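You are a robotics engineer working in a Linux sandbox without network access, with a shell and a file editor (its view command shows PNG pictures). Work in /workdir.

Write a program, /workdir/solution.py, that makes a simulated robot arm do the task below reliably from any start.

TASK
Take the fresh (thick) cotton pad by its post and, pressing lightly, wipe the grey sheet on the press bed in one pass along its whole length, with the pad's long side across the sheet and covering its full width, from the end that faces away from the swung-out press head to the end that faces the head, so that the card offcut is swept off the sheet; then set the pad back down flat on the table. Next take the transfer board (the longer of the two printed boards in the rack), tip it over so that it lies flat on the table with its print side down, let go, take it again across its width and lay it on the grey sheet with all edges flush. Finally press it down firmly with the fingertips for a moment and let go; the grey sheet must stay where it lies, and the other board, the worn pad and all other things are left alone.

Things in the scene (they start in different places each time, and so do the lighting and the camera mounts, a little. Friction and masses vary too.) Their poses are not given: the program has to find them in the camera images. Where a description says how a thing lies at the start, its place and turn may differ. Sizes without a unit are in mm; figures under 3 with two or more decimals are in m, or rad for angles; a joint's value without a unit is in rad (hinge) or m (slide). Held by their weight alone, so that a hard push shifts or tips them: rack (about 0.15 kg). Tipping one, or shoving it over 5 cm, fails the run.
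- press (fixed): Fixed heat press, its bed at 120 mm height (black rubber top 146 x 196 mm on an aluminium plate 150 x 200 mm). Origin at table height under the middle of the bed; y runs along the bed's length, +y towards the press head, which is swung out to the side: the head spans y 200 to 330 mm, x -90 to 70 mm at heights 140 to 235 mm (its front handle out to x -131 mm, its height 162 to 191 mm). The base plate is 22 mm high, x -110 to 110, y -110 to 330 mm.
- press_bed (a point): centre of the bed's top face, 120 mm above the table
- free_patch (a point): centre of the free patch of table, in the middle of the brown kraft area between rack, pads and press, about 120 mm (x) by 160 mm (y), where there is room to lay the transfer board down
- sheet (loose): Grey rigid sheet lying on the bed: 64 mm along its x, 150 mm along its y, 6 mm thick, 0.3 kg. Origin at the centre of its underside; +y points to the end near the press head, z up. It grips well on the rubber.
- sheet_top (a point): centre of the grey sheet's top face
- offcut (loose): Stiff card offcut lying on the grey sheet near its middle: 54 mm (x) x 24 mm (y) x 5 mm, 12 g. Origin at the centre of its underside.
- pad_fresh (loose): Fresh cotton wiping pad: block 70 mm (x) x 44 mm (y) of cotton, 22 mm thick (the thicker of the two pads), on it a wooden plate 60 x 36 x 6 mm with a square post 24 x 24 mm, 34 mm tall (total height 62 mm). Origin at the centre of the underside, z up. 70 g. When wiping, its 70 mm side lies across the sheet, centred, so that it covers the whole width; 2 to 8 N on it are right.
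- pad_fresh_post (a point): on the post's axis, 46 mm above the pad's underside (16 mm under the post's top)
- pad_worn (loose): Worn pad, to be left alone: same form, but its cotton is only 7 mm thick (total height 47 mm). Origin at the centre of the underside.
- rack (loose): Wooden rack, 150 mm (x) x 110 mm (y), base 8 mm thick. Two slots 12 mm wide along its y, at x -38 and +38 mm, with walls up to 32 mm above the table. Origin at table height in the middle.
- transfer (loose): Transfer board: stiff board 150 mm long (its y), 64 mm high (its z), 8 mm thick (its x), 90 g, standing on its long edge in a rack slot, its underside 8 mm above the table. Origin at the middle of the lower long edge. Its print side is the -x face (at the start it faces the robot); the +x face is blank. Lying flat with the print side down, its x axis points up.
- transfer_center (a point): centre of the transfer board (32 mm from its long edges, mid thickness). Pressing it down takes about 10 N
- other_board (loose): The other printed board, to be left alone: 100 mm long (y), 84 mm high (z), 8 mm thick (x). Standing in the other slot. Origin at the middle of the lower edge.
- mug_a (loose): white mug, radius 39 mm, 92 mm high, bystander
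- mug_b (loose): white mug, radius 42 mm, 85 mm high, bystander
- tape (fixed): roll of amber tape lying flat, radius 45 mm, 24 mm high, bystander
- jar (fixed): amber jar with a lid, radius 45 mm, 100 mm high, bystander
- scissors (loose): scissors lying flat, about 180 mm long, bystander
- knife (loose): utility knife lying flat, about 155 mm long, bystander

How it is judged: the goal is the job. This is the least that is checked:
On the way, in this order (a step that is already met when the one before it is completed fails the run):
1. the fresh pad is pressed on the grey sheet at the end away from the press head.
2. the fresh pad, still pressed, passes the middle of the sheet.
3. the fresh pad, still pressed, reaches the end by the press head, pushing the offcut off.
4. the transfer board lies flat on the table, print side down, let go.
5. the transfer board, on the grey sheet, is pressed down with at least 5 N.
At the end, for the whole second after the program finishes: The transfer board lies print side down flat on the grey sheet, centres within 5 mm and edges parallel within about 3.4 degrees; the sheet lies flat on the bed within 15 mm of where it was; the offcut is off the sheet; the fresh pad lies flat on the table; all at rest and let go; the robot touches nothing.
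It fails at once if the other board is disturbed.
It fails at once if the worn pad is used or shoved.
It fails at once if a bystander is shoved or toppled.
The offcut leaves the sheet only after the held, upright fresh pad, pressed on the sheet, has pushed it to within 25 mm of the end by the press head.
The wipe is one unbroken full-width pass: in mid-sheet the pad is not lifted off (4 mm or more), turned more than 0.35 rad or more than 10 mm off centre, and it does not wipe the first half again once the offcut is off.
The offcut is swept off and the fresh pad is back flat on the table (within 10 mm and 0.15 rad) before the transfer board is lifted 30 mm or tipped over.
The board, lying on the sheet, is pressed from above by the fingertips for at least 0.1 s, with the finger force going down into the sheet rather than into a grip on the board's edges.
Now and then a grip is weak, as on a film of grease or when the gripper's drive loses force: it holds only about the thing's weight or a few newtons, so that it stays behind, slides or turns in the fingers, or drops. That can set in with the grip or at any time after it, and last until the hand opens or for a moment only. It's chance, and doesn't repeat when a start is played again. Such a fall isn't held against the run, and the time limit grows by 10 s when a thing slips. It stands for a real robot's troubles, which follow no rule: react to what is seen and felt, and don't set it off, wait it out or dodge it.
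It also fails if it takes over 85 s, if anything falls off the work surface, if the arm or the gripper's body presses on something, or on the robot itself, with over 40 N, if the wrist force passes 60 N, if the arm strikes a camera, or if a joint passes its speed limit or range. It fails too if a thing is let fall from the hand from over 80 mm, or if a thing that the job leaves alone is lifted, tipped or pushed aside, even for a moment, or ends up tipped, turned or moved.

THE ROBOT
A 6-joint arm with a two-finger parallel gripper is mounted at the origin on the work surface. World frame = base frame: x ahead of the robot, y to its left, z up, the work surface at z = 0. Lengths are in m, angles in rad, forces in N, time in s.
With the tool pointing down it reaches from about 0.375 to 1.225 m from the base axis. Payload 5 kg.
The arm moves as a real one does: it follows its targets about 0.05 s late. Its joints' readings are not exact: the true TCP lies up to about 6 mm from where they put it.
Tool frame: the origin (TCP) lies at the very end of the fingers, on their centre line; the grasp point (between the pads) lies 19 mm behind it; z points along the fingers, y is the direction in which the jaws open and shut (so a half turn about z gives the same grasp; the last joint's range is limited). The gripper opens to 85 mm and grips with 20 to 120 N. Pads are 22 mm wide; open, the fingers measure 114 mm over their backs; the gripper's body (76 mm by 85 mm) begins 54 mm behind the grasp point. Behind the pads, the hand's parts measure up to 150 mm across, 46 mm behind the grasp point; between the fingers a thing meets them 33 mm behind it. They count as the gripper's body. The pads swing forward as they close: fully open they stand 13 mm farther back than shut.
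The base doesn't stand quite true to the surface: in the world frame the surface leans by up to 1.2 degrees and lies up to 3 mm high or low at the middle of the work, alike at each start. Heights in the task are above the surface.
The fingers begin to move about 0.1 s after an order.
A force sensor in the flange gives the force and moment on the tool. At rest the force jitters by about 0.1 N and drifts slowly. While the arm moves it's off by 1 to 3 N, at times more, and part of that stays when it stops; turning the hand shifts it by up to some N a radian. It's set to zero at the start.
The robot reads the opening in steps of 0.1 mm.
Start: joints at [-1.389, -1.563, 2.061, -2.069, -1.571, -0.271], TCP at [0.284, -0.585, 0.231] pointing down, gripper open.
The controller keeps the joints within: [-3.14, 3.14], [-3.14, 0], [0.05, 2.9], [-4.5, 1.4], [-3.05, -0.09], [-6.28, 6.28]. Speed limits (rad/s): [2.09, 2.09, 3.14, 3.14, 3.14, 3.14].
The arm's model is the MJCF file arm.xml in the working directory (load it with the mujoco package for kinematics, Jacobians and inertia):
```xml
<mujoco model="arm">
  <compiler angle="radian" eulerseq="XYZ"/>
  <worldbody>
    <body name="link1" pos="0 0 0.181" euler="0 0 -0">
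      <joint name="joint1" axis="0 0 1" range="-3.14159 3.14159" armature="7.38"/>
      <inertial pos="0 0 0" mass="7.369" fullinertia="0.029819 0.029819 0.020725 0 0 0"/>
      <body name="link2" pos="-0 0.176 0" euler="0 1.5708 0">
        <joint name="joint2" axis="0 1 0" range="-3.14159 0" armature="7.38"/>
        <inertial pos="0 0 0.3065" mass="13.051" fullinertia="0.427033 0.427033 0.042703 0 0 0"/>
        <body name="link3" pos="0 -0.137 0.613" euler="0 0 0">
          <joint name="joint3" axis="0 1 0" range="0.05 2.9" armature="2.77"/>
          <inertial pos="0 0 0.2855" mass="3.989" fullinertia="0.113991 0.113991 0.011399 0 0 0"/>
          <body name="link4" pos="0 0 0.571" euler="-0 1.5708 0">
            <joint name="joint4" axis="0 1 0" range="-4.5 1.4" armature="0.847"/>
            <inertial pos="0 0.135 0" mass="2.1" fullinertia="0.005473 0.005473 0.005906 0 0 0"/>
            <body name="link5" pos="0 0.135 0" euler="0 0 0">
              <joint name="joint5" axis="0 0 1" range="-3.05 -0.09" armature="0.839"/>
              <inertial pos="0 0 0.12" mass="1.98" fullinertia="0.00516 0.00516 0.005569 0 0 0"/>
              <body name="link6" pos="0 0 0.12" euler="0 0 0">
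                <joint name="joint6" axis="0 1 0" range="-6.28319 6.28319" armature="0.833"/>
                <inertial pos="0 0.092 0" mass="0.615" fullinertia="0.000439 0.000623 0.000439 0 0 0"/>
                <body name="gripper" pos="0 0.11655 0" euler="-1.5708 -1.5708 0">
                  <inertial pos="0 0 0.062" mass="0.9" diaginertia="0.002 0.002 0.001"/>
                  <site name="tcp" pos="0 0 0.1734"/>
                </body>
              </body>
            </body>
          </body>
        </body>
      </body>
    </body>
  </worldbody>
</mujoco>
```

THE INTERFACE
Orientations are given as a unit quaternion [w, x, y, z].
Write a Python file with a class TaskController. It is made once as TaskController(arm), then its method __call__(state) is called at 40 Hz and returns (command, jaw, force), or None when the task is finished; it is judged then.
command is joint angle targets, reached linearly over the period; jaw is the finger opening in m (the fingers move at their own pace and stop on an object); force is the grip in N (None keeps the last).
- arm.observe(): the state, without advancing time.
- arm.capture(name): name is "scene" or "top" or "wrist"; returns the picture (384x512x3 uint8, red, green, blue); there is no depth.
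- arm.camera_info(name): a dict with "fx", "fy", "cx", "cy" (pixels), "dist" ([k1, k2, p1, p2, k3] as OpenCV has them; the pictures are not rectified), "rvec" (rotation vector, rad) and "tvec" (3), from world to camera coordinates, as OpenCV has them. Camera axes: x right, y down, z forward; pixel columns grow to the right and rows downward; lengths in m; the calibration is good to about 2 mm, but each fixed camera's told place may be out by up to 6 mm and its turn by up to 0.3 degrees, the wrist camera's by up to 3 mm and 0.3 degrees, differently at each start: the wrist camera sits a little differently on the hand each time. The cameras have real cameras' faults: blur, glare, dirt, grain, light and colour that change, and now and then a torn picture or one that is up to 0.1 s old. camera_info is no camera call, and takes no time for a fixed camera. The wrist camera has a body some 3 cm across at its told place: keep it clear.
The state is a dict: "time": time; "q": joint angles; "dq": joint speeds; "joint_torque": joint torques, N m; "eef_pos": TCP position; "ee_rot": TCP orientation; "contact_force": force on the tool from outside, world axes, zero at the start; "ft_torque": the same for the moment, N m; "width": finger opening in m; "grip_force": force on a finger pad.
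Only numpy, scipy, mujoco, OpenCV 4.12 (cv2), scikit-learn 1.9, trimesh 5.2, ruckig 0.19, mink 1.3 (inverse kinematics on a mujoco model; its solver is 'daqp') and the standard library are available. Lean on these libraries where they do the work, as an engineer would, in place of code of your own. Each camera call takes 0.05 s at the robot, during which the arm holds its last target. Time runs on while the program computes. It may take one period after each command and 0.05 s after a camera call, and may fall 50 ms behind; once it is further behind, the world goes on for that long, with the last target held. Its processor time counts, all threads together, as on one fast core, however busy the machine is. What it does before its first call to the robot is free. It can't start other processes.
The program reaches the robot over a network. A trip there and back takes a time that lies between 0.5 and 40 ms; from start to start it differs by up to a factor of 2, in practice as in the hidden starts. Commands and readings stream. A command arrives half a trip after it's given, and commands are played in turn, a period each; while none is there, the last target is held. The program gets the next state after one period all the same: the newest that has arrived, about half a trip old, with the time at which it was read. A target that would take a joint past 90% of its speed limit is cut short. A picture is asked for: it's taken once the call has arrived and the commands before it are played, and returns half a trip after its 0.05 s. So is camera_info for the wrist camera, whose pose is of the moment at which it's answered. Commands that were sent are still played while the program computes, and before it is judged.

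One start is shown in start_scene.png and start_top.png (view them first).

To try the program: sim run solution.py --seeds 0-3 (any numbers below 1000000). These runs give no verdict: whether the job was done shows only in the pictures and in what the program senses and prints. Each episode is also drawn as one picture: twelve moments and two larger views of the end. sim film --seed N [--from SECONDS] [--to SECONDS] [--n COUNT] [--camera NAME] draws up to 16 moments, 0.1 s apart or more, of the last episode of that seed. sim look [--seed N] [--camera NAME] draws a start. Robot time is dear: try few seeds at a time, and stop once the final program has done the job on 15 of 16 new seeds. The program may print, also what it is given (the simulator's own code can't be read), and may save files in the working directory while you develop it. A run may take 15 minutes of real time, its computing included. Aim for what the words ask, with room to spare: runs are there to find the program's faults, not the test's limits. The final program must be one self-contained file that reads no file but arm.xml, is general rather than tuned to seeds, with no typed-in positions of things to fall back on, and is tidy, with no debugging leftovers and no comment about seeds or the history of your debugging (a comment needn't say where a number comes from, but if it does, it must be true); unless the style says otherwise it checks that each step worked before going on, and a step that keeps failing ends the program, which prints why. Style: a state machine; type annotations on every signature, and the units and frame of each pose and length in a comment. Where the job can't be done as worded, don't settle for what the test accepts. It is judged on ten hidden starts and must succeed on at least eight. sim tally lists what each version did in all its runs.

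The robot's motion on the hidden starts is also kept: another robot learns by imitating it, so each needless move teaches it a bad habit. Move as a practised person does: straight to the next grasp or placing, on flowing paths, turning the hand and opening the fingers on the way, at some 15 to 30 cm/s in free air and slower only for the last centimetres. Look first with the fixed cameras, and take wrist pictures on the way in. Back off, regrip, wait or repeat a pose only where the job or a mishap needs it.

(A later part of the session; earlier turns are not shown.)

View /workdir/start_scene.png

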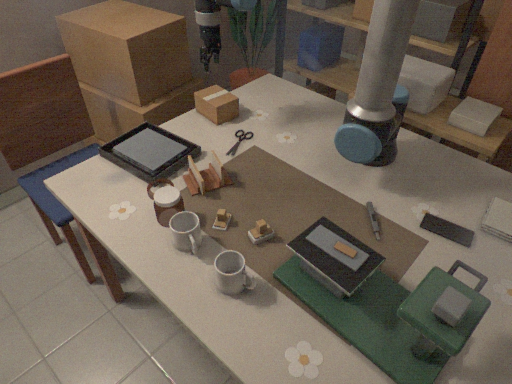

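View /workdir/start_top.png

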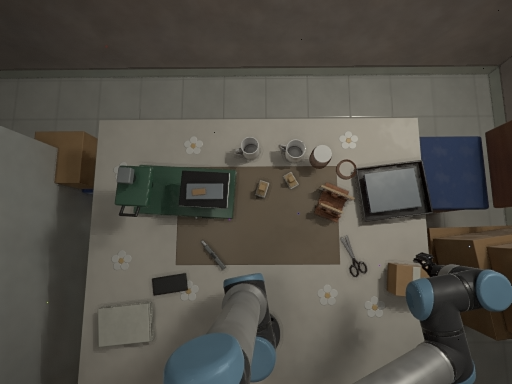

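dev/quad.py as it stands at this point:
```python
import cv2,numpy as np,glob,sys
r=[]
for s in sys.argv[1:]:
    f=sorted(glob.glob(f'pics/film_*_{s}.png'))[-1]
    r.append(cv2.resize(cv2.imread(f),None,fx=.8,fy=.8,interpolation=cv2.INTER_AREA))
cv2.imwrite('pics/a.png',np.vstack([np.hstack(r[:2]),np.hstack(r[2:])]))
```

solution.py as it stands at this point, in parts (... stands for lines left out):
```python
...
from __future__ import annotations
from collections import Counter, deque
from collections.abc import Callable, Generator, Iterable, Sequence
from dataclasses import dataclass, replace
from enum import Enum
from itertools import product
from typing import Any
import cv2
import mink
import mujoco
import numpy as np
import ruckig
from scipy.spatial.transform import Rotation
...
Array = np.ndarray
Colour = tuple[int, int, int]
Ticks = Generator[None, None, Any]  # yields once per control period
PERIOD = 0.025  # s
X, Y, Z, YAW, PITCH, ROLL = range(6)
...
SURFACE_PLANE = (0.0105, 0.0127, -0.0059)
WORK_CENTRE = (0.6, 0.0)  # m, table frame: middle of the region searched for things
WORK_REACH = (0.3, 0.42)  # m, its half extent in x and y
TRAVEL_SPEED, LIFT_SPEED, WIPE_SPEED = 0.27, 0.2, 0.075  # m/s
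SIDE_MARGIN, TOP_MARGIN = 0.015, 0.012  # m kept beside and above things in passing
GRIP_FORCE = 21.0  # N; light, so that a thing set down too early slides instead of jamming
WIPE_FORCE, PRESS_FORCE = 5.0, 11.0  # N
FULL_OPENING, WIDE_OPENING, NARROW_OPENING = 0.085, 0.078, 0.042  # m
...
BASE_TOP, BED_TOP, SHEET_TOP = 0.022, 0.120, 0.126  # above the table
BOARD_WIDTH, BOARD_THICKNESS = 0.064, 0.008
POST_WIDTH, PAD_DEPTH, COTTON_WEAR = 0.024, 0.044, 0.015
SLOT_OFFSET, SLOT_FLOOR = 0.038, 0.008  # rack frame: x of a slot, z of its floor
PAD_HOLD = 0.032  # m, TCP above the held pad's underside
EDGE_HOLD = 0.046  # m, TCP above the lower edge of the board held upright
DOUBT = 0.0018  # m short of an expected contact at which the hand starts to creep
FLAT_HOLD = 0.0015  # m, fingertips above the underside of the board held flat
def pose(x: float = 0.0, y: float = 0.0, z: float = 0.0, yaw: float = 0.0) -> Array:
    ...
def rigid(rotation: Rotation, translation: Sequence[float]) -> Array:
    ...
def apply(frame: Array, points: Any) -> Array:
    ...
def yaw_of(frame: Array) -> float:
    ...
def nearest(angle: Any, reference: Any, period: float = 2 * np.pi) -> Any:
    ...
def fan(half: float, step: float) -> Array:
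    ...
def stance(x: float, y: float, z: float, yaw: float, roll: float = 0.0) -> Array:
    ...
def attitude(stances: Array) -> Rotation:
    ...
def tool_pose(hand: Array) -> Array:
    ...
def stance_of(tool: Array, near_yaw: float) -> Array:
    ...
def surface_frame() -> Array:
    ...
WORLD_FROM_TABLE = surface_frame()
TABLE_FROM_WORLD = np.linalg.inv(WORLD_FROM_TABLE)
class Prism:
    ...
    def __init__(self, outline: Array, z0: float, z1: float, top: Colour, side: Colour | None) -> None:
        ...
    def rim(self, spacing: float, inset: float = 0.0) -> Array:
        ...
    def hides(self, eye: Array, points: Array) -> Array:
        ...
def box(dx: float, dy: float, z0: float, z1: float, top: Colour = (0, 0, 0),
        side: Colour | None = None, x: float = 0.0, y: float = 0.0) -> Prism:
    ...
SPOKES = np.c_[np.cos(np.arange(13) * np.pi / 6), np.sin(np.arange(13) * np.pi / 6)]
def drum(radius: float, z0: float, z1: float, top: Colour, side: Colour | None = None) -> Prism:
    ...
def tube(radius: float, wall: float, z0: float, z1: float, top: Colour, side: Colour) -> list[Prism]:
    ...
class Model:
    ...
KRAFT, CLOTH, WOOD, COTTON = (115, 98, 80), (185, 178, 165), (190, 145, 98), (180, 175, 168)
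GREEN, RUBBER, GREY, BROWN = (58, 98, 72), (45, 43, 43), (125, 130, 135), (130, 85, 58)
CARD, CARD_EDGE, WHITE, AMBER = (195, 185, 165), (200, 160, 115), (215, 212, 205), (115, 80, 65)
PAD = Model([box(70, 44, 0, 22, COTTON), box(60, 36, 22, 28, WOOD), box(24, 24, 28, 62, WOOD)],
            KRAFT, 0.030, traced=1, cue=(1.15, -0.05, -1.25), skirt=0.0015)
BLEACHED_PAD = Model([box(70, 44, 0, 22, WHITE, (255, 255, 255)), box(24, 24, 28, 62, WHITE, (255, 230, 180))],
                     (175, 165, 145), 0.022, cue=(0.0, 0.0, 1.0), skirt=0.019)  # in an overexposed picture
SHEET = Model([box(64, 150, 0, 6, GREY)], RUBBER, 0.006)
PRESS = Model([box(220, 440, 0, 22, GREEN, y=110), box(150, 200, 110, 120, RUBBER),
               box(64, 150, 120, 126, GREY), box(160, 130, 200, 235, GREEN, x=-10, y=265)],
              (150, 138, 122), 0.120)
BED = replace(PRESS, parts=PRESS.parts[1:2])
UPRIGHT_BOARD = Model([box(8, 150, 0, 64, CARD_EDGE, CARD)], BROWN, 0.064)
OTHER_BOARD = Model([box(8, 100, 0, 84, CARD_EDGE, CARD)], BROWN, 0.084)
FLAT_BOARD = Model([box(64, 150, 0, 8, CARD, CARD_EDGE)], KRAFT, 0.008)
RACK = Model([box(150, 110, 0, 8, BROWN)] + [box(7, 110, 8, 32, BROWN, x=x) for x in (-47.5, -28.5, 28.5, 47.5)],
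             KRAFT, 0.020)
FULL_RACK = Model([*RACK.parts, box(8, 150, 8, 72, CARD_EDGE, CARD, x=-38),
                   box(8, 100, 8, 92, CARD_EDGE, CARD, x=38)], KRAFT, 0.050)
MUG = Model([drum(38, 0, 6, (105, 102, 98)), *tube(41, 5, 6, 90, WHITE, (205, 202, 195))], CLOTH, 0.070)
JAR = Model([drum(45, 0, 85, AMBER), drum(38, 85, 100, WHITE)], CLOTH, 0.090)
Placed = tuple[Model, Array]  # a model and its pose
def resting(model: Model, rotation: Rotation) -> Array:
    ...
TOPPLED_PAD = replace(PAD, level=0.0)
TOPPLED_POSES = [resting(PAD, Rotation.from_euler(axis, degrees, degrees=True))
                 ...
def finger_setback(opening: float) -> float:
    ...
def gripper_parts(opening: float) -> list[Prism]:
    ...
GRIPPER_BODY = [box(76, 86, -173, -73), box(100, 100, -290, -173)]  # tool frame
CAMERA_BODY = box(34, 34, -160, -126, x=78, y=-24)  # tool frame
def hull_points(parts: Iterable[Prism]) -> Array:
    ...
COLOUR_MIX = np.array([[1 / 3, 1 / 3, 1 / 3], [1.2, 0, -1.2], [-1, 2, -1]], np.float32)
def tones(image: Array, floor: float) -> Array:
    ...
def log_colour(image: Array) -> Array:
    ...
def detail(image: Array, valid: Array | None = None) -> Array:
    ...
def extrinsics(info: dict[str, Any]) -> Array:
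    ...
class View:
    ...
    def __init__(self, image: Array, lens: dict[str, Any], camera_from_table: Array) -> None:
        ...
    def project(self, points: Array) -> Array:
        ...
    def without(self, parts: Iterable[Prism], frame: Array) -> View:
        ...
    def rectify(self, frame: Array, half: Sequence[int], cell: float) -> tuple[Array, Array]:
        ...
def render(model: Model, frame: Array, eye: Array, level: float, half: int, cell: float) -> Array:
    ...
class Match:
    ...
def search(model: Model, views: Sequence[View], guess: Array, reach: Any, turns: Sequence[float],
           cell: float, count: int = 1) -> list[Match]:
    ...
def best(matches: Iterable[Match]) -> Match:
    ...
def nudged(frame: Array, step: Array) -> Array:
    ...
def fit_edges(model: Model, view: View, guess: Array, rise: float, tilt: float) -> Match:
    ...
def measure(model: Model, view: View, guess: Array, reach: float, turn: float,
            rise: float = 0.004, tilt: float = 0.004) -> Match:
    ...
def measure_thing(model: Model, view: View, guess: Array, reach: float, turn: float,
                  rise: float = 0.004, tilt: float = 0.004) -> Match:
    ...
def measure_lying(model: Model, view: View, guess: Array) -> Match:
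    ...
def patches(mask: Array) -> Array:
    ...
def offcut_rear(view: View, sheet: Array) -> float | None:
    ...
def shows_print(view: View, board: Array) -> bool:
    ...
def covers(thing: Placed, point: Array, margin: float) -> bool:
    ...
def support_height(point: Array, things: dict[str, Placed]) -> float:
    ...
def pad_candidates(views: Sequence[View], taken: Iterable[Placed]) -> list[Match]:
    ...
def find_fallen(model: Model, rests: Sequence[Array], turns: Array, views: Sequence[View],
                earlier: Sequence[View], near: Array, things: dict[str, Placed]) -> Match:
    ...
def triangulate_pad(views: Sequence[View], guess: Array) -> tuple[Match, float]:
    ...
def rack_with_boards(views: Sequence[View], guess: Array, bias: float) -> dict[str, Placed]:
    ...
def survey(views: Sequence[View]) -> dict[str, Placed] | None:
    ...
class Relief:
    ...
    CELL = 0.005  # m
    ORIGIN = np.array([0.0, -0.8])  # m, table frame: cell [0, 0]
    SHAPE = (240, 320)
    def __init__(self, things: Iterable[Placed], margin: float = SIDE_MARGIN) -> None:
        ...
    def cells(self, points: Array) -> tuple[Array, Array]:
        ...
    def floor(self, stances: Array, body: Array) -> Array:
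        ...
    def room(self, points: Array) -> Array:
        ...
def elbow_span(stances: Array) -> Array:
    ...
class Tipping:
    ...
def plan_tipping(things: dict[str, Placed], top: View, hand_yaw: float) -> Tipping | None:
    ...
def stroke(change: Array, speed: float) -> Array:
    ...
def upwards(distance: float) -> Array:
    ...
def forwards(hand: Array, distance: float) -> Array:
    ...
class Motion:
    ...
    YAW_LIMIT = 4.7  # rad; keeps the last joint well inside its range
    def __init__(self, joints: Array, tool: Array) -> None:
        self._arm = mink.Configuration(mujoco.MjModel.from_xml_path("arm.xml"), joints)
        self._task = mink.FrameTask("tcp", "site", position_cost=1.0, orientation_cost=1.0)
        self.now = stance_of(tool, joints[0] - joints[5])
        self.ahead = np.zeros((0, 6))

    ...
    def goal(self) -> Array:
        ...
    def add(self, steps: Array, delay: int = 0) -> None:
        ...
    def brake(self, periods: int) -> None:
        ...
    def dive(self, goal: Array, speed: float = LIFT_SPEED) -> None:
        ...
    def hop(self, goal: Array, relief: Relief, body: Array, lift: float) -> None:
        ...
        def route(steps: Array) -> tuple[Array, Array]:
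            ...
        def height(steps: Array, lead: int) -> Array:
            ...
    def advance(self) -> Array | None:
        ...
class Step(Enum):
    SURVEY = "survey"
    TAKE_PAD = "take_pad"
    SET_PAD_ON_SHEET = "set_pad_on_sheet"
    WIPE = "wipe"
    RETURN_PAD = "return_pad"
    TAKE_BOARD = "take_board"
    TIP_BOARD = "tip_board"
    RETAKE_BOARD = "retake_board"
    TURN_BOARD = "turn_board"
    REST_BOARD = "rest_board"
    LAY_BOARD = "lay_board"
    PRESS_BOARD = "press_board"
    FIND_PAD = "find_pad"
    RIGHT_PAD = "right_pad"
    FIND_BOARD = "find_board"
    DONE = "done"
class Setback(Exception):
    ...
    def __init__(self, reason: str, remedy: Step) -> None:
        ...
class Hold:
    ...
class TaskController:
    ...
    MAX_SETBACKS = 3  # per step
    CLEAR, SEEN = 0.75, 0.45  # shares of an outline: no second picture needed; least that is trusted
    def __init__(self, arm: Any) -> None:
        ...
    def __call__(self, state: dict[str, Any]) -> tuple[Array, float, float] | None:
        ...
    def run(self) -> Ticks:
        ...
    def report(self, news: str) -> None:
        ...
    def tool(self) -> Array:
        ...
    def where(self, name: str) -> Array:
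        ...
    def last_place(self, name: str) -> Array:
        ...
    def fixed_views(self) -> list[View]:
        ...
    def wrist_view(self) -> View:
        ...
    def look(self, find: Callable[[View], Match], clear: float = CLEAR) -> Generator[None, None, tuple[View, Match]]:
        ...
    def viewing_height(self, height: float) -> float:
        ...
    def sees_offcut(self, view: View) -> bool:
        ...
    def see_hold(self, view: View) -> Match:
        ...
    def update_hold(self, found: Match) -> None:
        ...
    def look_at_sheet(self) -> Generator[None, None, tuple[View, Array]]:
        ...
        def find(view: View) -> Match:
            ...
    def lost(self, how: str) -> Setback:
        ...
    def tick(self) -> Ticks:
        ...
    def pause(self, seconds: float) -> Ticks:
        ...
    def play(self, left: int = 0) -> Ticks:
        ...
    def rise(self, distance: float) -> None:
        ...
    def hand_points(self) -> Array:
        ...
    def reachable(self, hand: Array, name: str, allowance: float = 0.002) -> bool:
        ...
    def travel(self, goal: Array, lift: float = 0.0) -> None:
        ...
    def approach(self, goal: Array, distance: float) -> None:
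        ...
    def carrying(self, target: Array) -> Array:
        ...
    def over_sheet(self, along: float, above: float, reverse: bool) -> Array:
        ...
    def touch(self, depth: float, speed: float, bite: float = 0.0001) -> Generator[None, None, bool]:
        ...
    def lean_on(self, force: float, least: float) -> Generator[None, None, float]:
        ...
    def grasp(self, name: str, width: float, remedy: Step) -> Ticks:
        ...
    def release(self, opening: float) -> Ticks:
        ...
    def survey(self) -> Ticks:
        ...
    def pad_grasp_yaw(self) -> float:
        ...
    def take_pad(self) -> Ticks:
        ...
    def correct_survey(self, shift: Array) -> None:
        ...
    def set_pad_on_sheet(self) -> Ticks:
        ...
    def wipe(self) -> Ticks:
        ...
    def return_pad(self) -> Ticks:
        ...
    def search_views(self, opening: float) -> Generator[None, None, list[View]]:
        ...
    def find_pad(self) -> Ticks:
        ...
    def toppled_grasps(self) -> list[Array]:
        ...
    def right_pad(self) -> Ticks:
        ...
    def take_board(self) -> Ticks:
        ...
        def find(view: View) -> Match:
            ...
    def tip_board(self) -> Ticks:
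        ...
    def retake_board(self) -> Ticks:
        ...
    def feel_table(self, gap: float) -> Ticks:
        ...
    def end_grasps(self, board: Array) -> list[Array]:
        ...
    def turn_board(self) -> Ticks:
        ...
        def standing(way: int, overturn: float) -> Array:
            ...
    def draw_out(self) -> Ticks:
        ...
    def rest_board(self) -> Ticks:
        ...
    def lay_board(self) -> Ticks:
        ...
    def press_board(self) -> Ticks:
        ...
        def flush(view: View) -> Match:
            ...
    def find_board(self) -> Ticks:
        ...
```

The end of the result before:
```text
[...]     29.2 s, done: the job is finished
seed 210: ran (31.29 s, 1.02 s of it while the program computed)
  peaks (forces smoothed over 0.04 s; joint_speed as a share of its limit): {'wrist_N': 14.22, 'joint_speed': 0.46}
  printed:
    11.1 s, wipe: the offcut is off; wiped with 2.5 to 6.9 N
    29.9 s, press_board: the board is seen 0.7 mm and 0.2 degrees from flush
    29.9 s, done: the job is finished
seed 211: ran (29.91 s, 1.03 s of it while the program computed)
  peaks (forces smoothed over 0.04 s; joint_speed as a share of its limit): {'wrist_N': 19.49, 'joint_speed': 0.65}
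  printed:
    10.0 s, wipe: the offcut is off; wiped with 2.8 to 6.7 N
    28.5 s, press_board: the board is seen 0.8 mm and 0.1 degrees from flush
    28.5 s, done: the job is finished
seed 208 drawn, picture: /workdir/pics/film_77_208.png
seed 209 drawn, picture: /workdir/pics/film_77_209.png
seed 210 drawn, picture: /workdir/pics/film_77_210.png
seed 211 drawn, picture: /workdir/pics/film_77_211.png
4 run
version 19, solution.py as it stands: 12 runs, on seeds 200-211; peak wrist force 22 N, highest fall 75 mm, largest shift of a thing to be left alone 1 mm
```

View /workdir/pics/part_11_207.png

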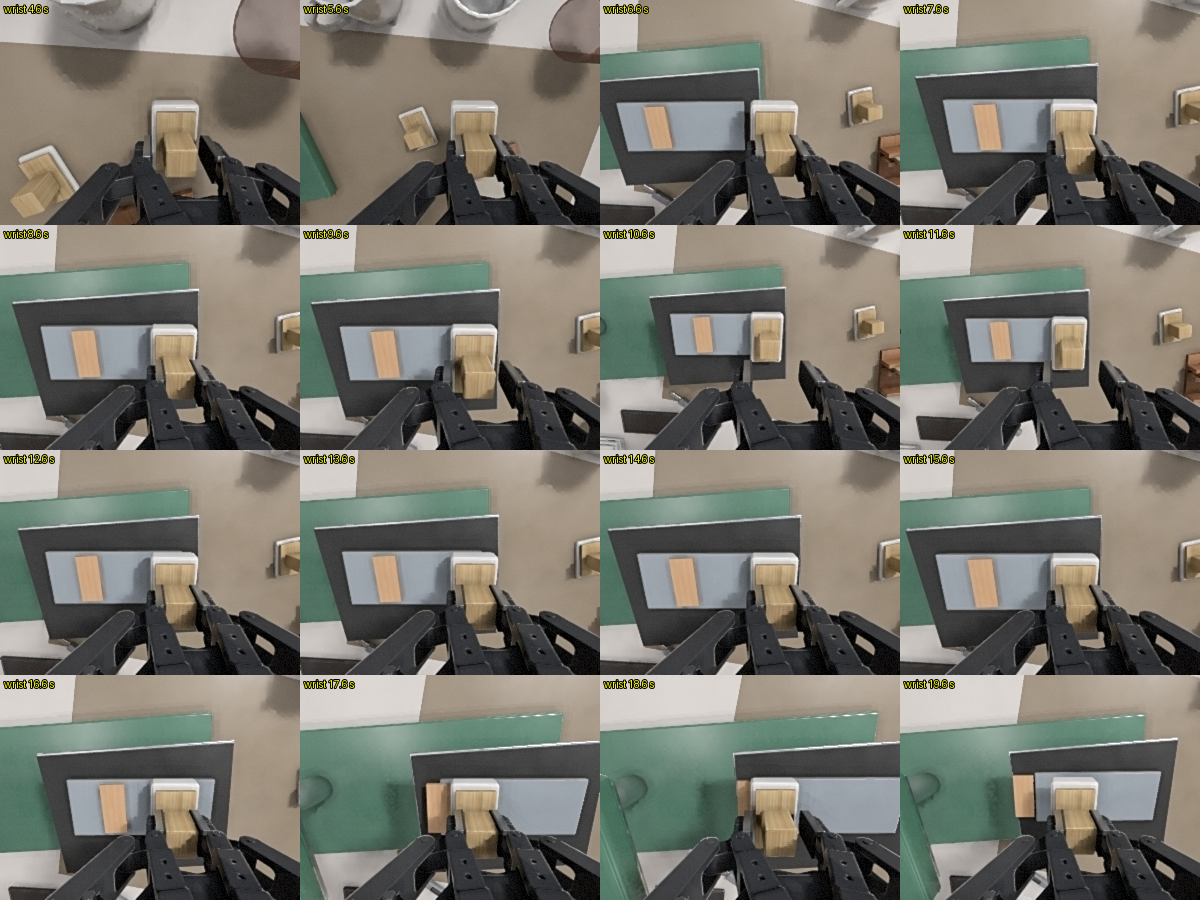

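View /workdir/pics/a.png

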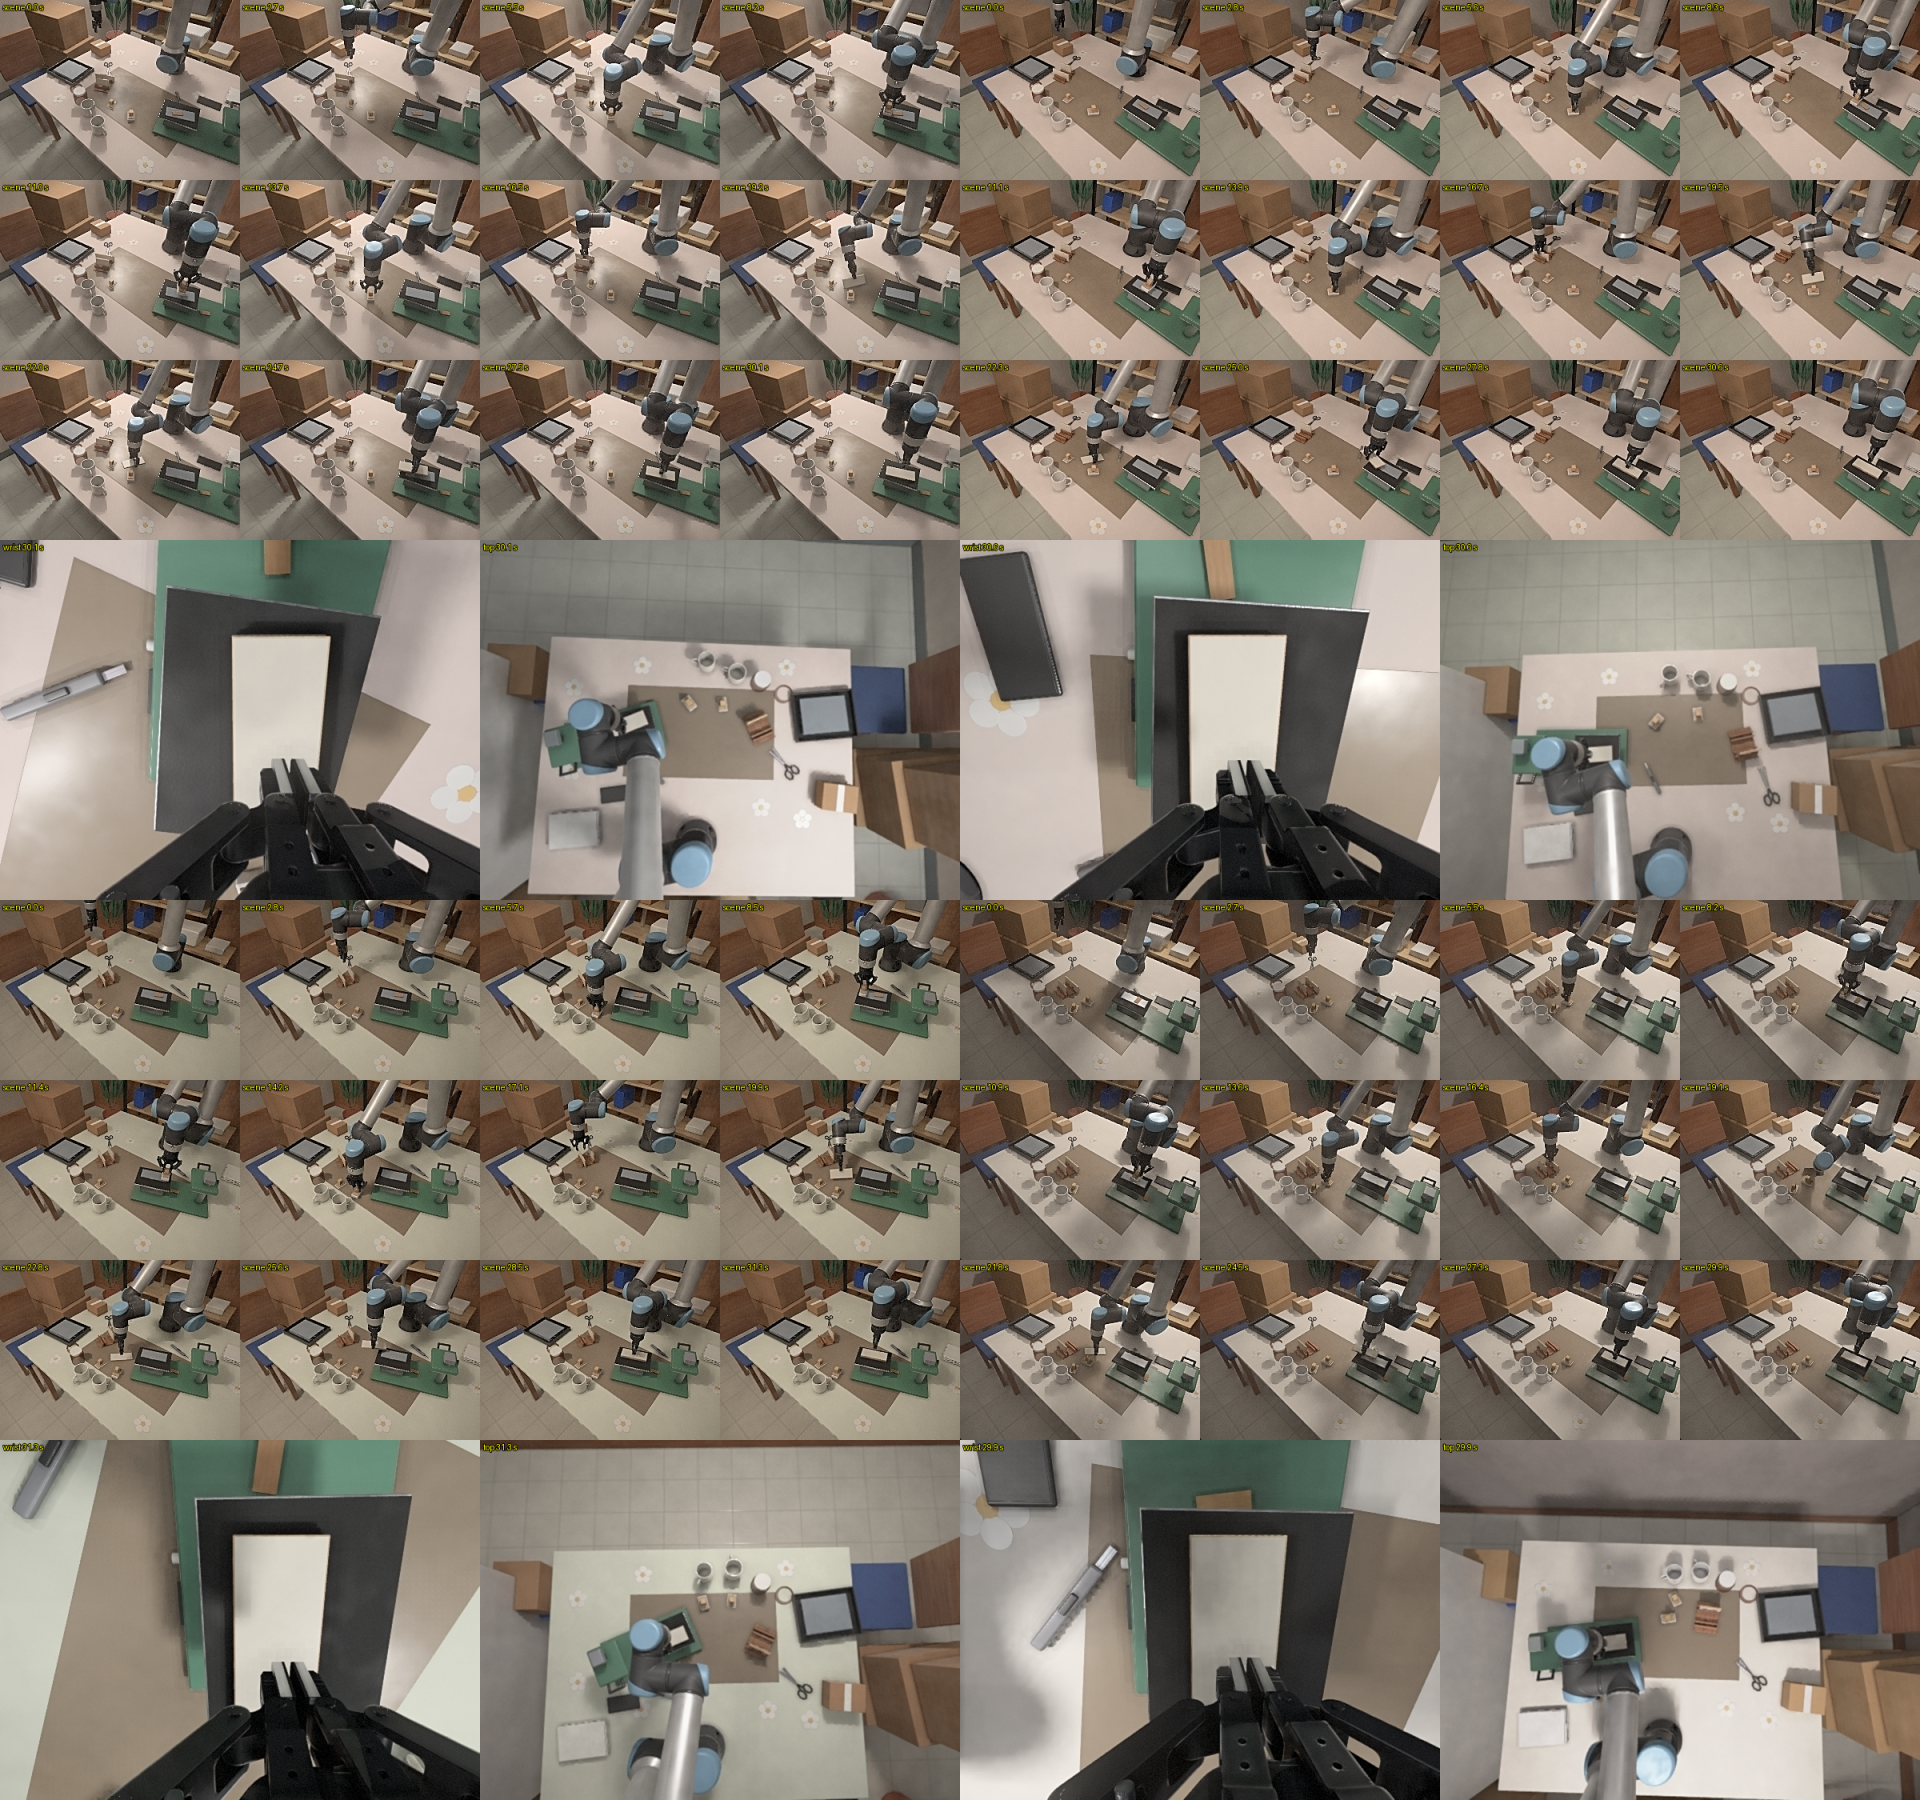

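```bash
cd /workdir; sim film --seed 211 --from 9.2 --to 10.7 --n 16 --camera wrist; sim run solution.py --seeds 212-215; sim tally | tail -3; python dev/quad.py 212 213 214 215
```

View /workdir/pics/part_12_211.png

View /workdir/pics/a.png

```text
picture: /workdir/pics/part_12_211.png
seed 212: ran (30.13 s, 1.05 s of it while the program computed)
  peaks (forces smoothed over 0.04 s; joint_speed as a share of its limit): {'wrist_N': 16.51, 'joint_speed': 0.76}
  printed:
    10.1 s, wipe: the offcut is off; wiped with 2.6 to 6.0 N
    28.7 s, press_board: the board is seen 0.7 mm and 0.0 degrees from flush
    28.7 s, done: the job is finished
seed 213: ran (33.28 s, 1.01 s of it while the program computed)
  peaks (forces smoothed over 0.04 s; joint_speed as a share of its limit): {'wrist_N': 18.75, 'joint_speed': 0.62}
  printed:
    12.7 s, wipe: the offcut is off; wiped with 0.2 to 6.5 N
    12.7 s, wipe: the grip on the post is poor; gripping anew
    31.9 s, press_board: the board is seen 0.6 mm and 0.1 degrees from flush
    31.9 s, done: the job is finished
seed 214: ran (31.78 s, 1.01 s of it while the program computed)
  peaks (forces smoothed over 0.04 s; joint_speed as a share of its limit): {'wrist_N': 11.67, 'joint_speed': 0.58}
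  printed:
    11.6 s, wipe: the offcut is off; wiped with 1.9 to 6.1 N
    30.4 s, press_board: the board is seen 0.5 mm and 0.0 degrees from flush
    30.4 s, done: the job is finished
seed 215: ran (30.27 s, 1.07 s of it while the program computed)
  peaks (forces smoothed over 0.04 s; joint_speed as a share of its limit): {'wrist_N': 17.53, 'joint_speed': 0.64}
  printed:
    10.8 s, wipe: the offcut is off; wiped with 2.4 to 6.8 N
    28.9 s, press_board: the board is seen 0.5 mm and 0.0 degrees from flush
    28.9 s, done: the job is finished
seed 212 drawn, picture: /workdir/pics/film_81_212.png
seed 213 drawn, picture: /workdir/pics/film_81_213.png
seed 214 drawn, picture: /workdir/pics/film_81_214.png
seed 215 drawn, picture: /workdir/pics/film_81_215.png
4 run
version 17, solution.py: 4 runs, on seeds 100-103; peak wrist force 19 N, highest fall 58 mm, largest shift of a thing to be left alone 0 mm
version 18, solution.py: 16 runs, on seeds 104-119; peak wrist force 20 N, highest fall 59 mm, largest shift of a thing to be left alone 0 mm
version 19, solution.py as it stands: 16 runs, on seeds 200-215; peak wrist force 22 N, highest fall 75 mm, largest shift of a thing to be left alone 1 mm
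```

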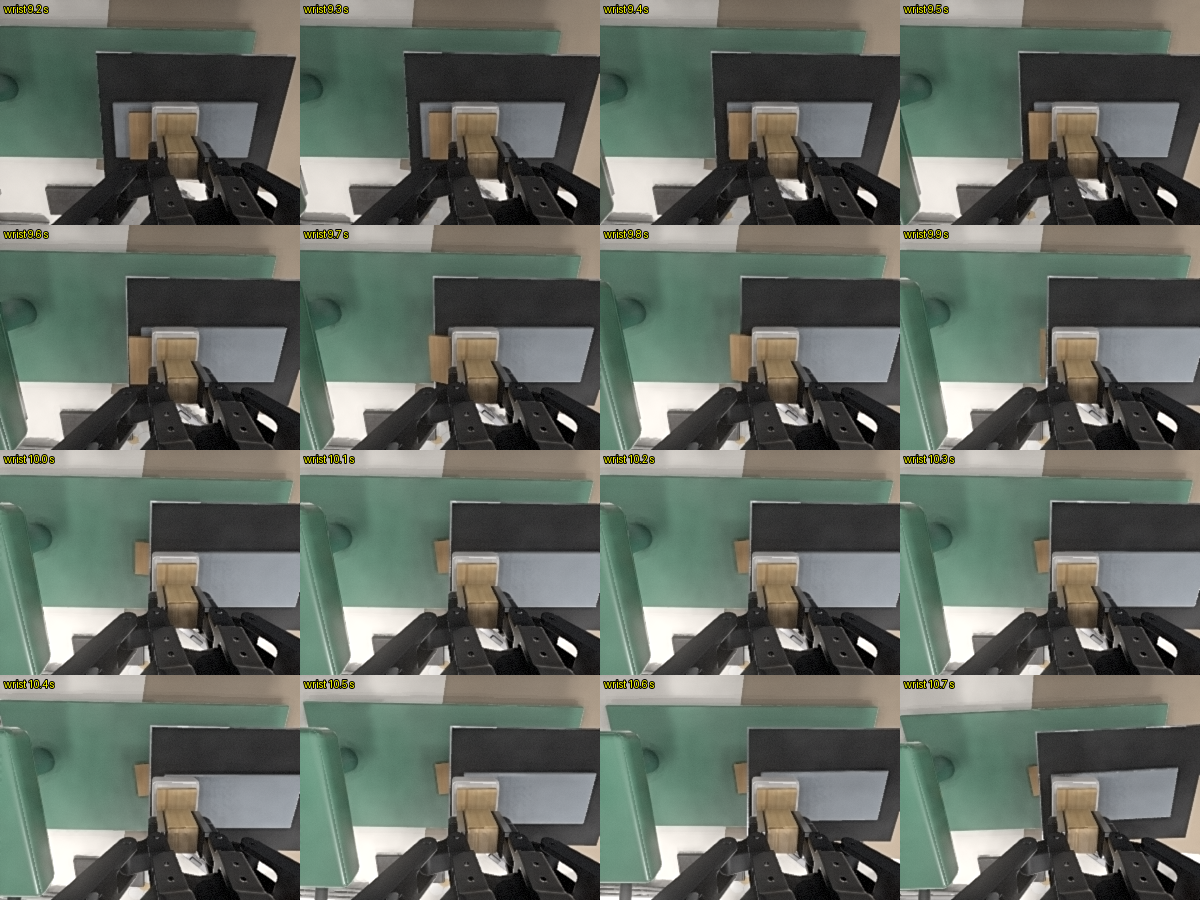

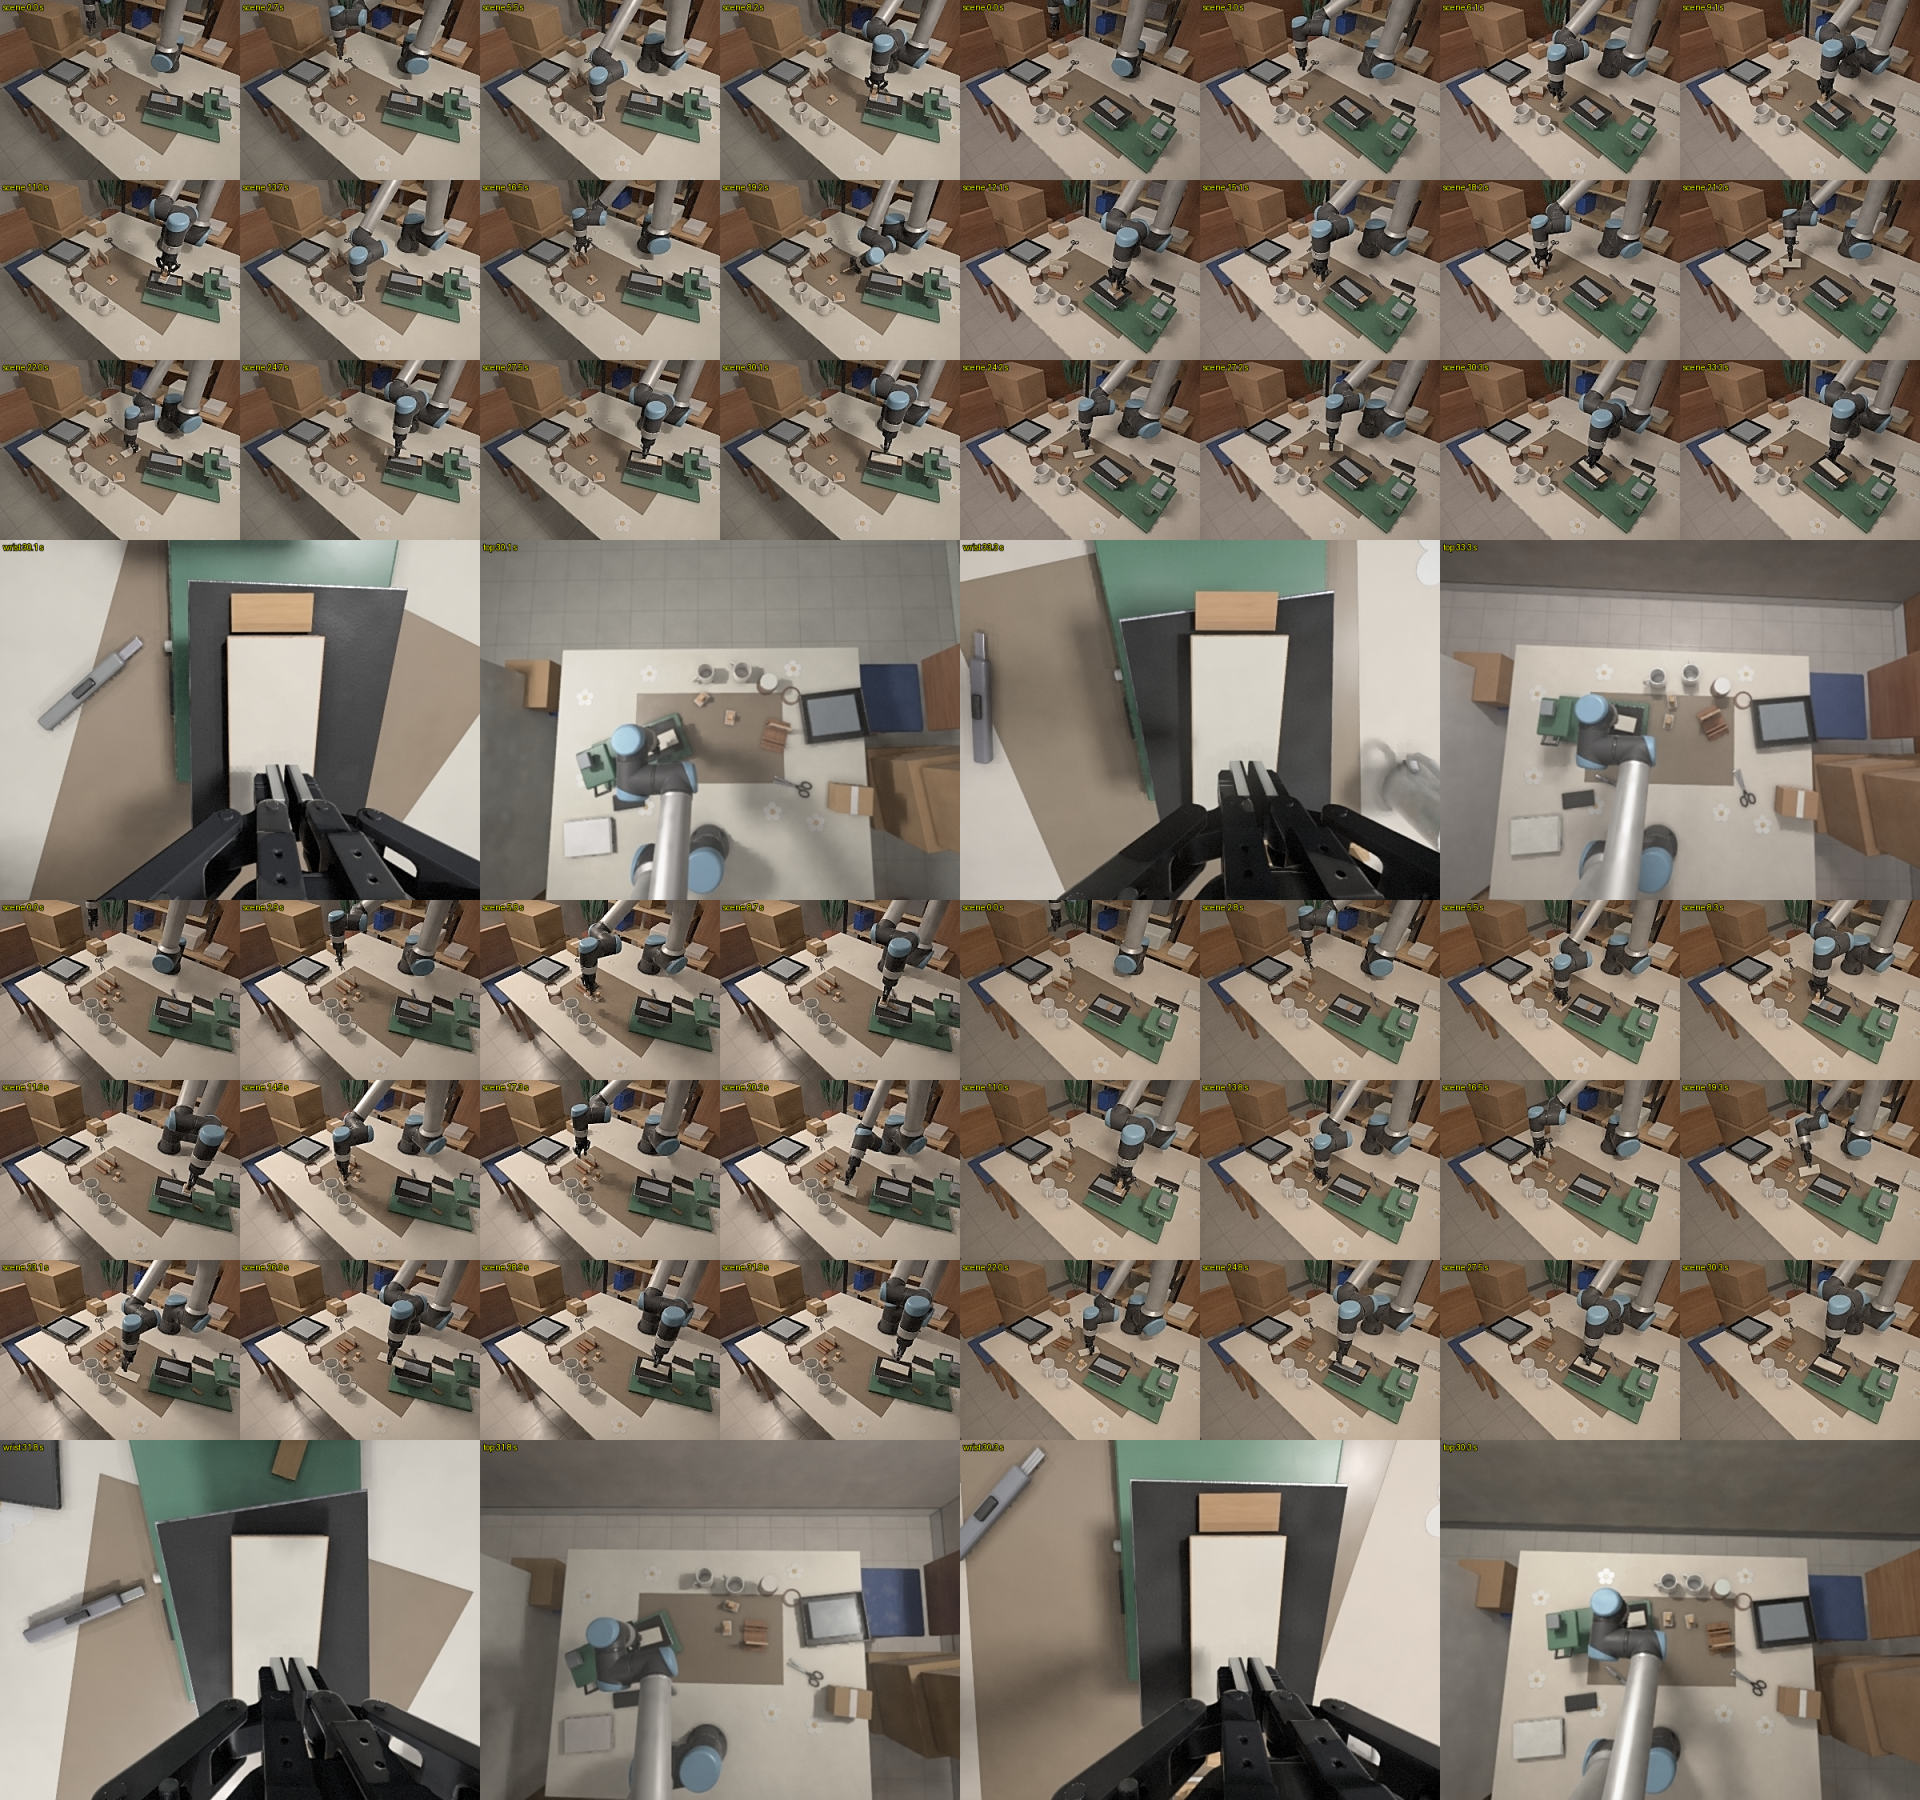

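```bash
cd /workdir; python -c "import ast;ast.parse(open('solution.py').read())" && wc -l solution.py; grep -niE "seed|debug|todo|note\(|pickle|imwrite|open\(" solution.py; grep -n "print(" solution.py; grep -n "from_xml_path" solution.py; sim tally | tail -1
```

```text
1511 solution.py
485:def shows_print(view: View, board: Array) -> bool:
879:        print(f"{self.state['time']:.1f} s, {self.step.value}: {news}")
1345:        if shows_print(view, found.pose):
713:        self._arm = mink.Configuration(mujoco.MjModel.from_xml_path("arm.xml"), joints)
version 19, solution.py as it stands: 16 runs, on seeds 200-215; peak wrist force 22 N, highest fall 75 mm, largest shift of a thing to be left alone 1 mm
```

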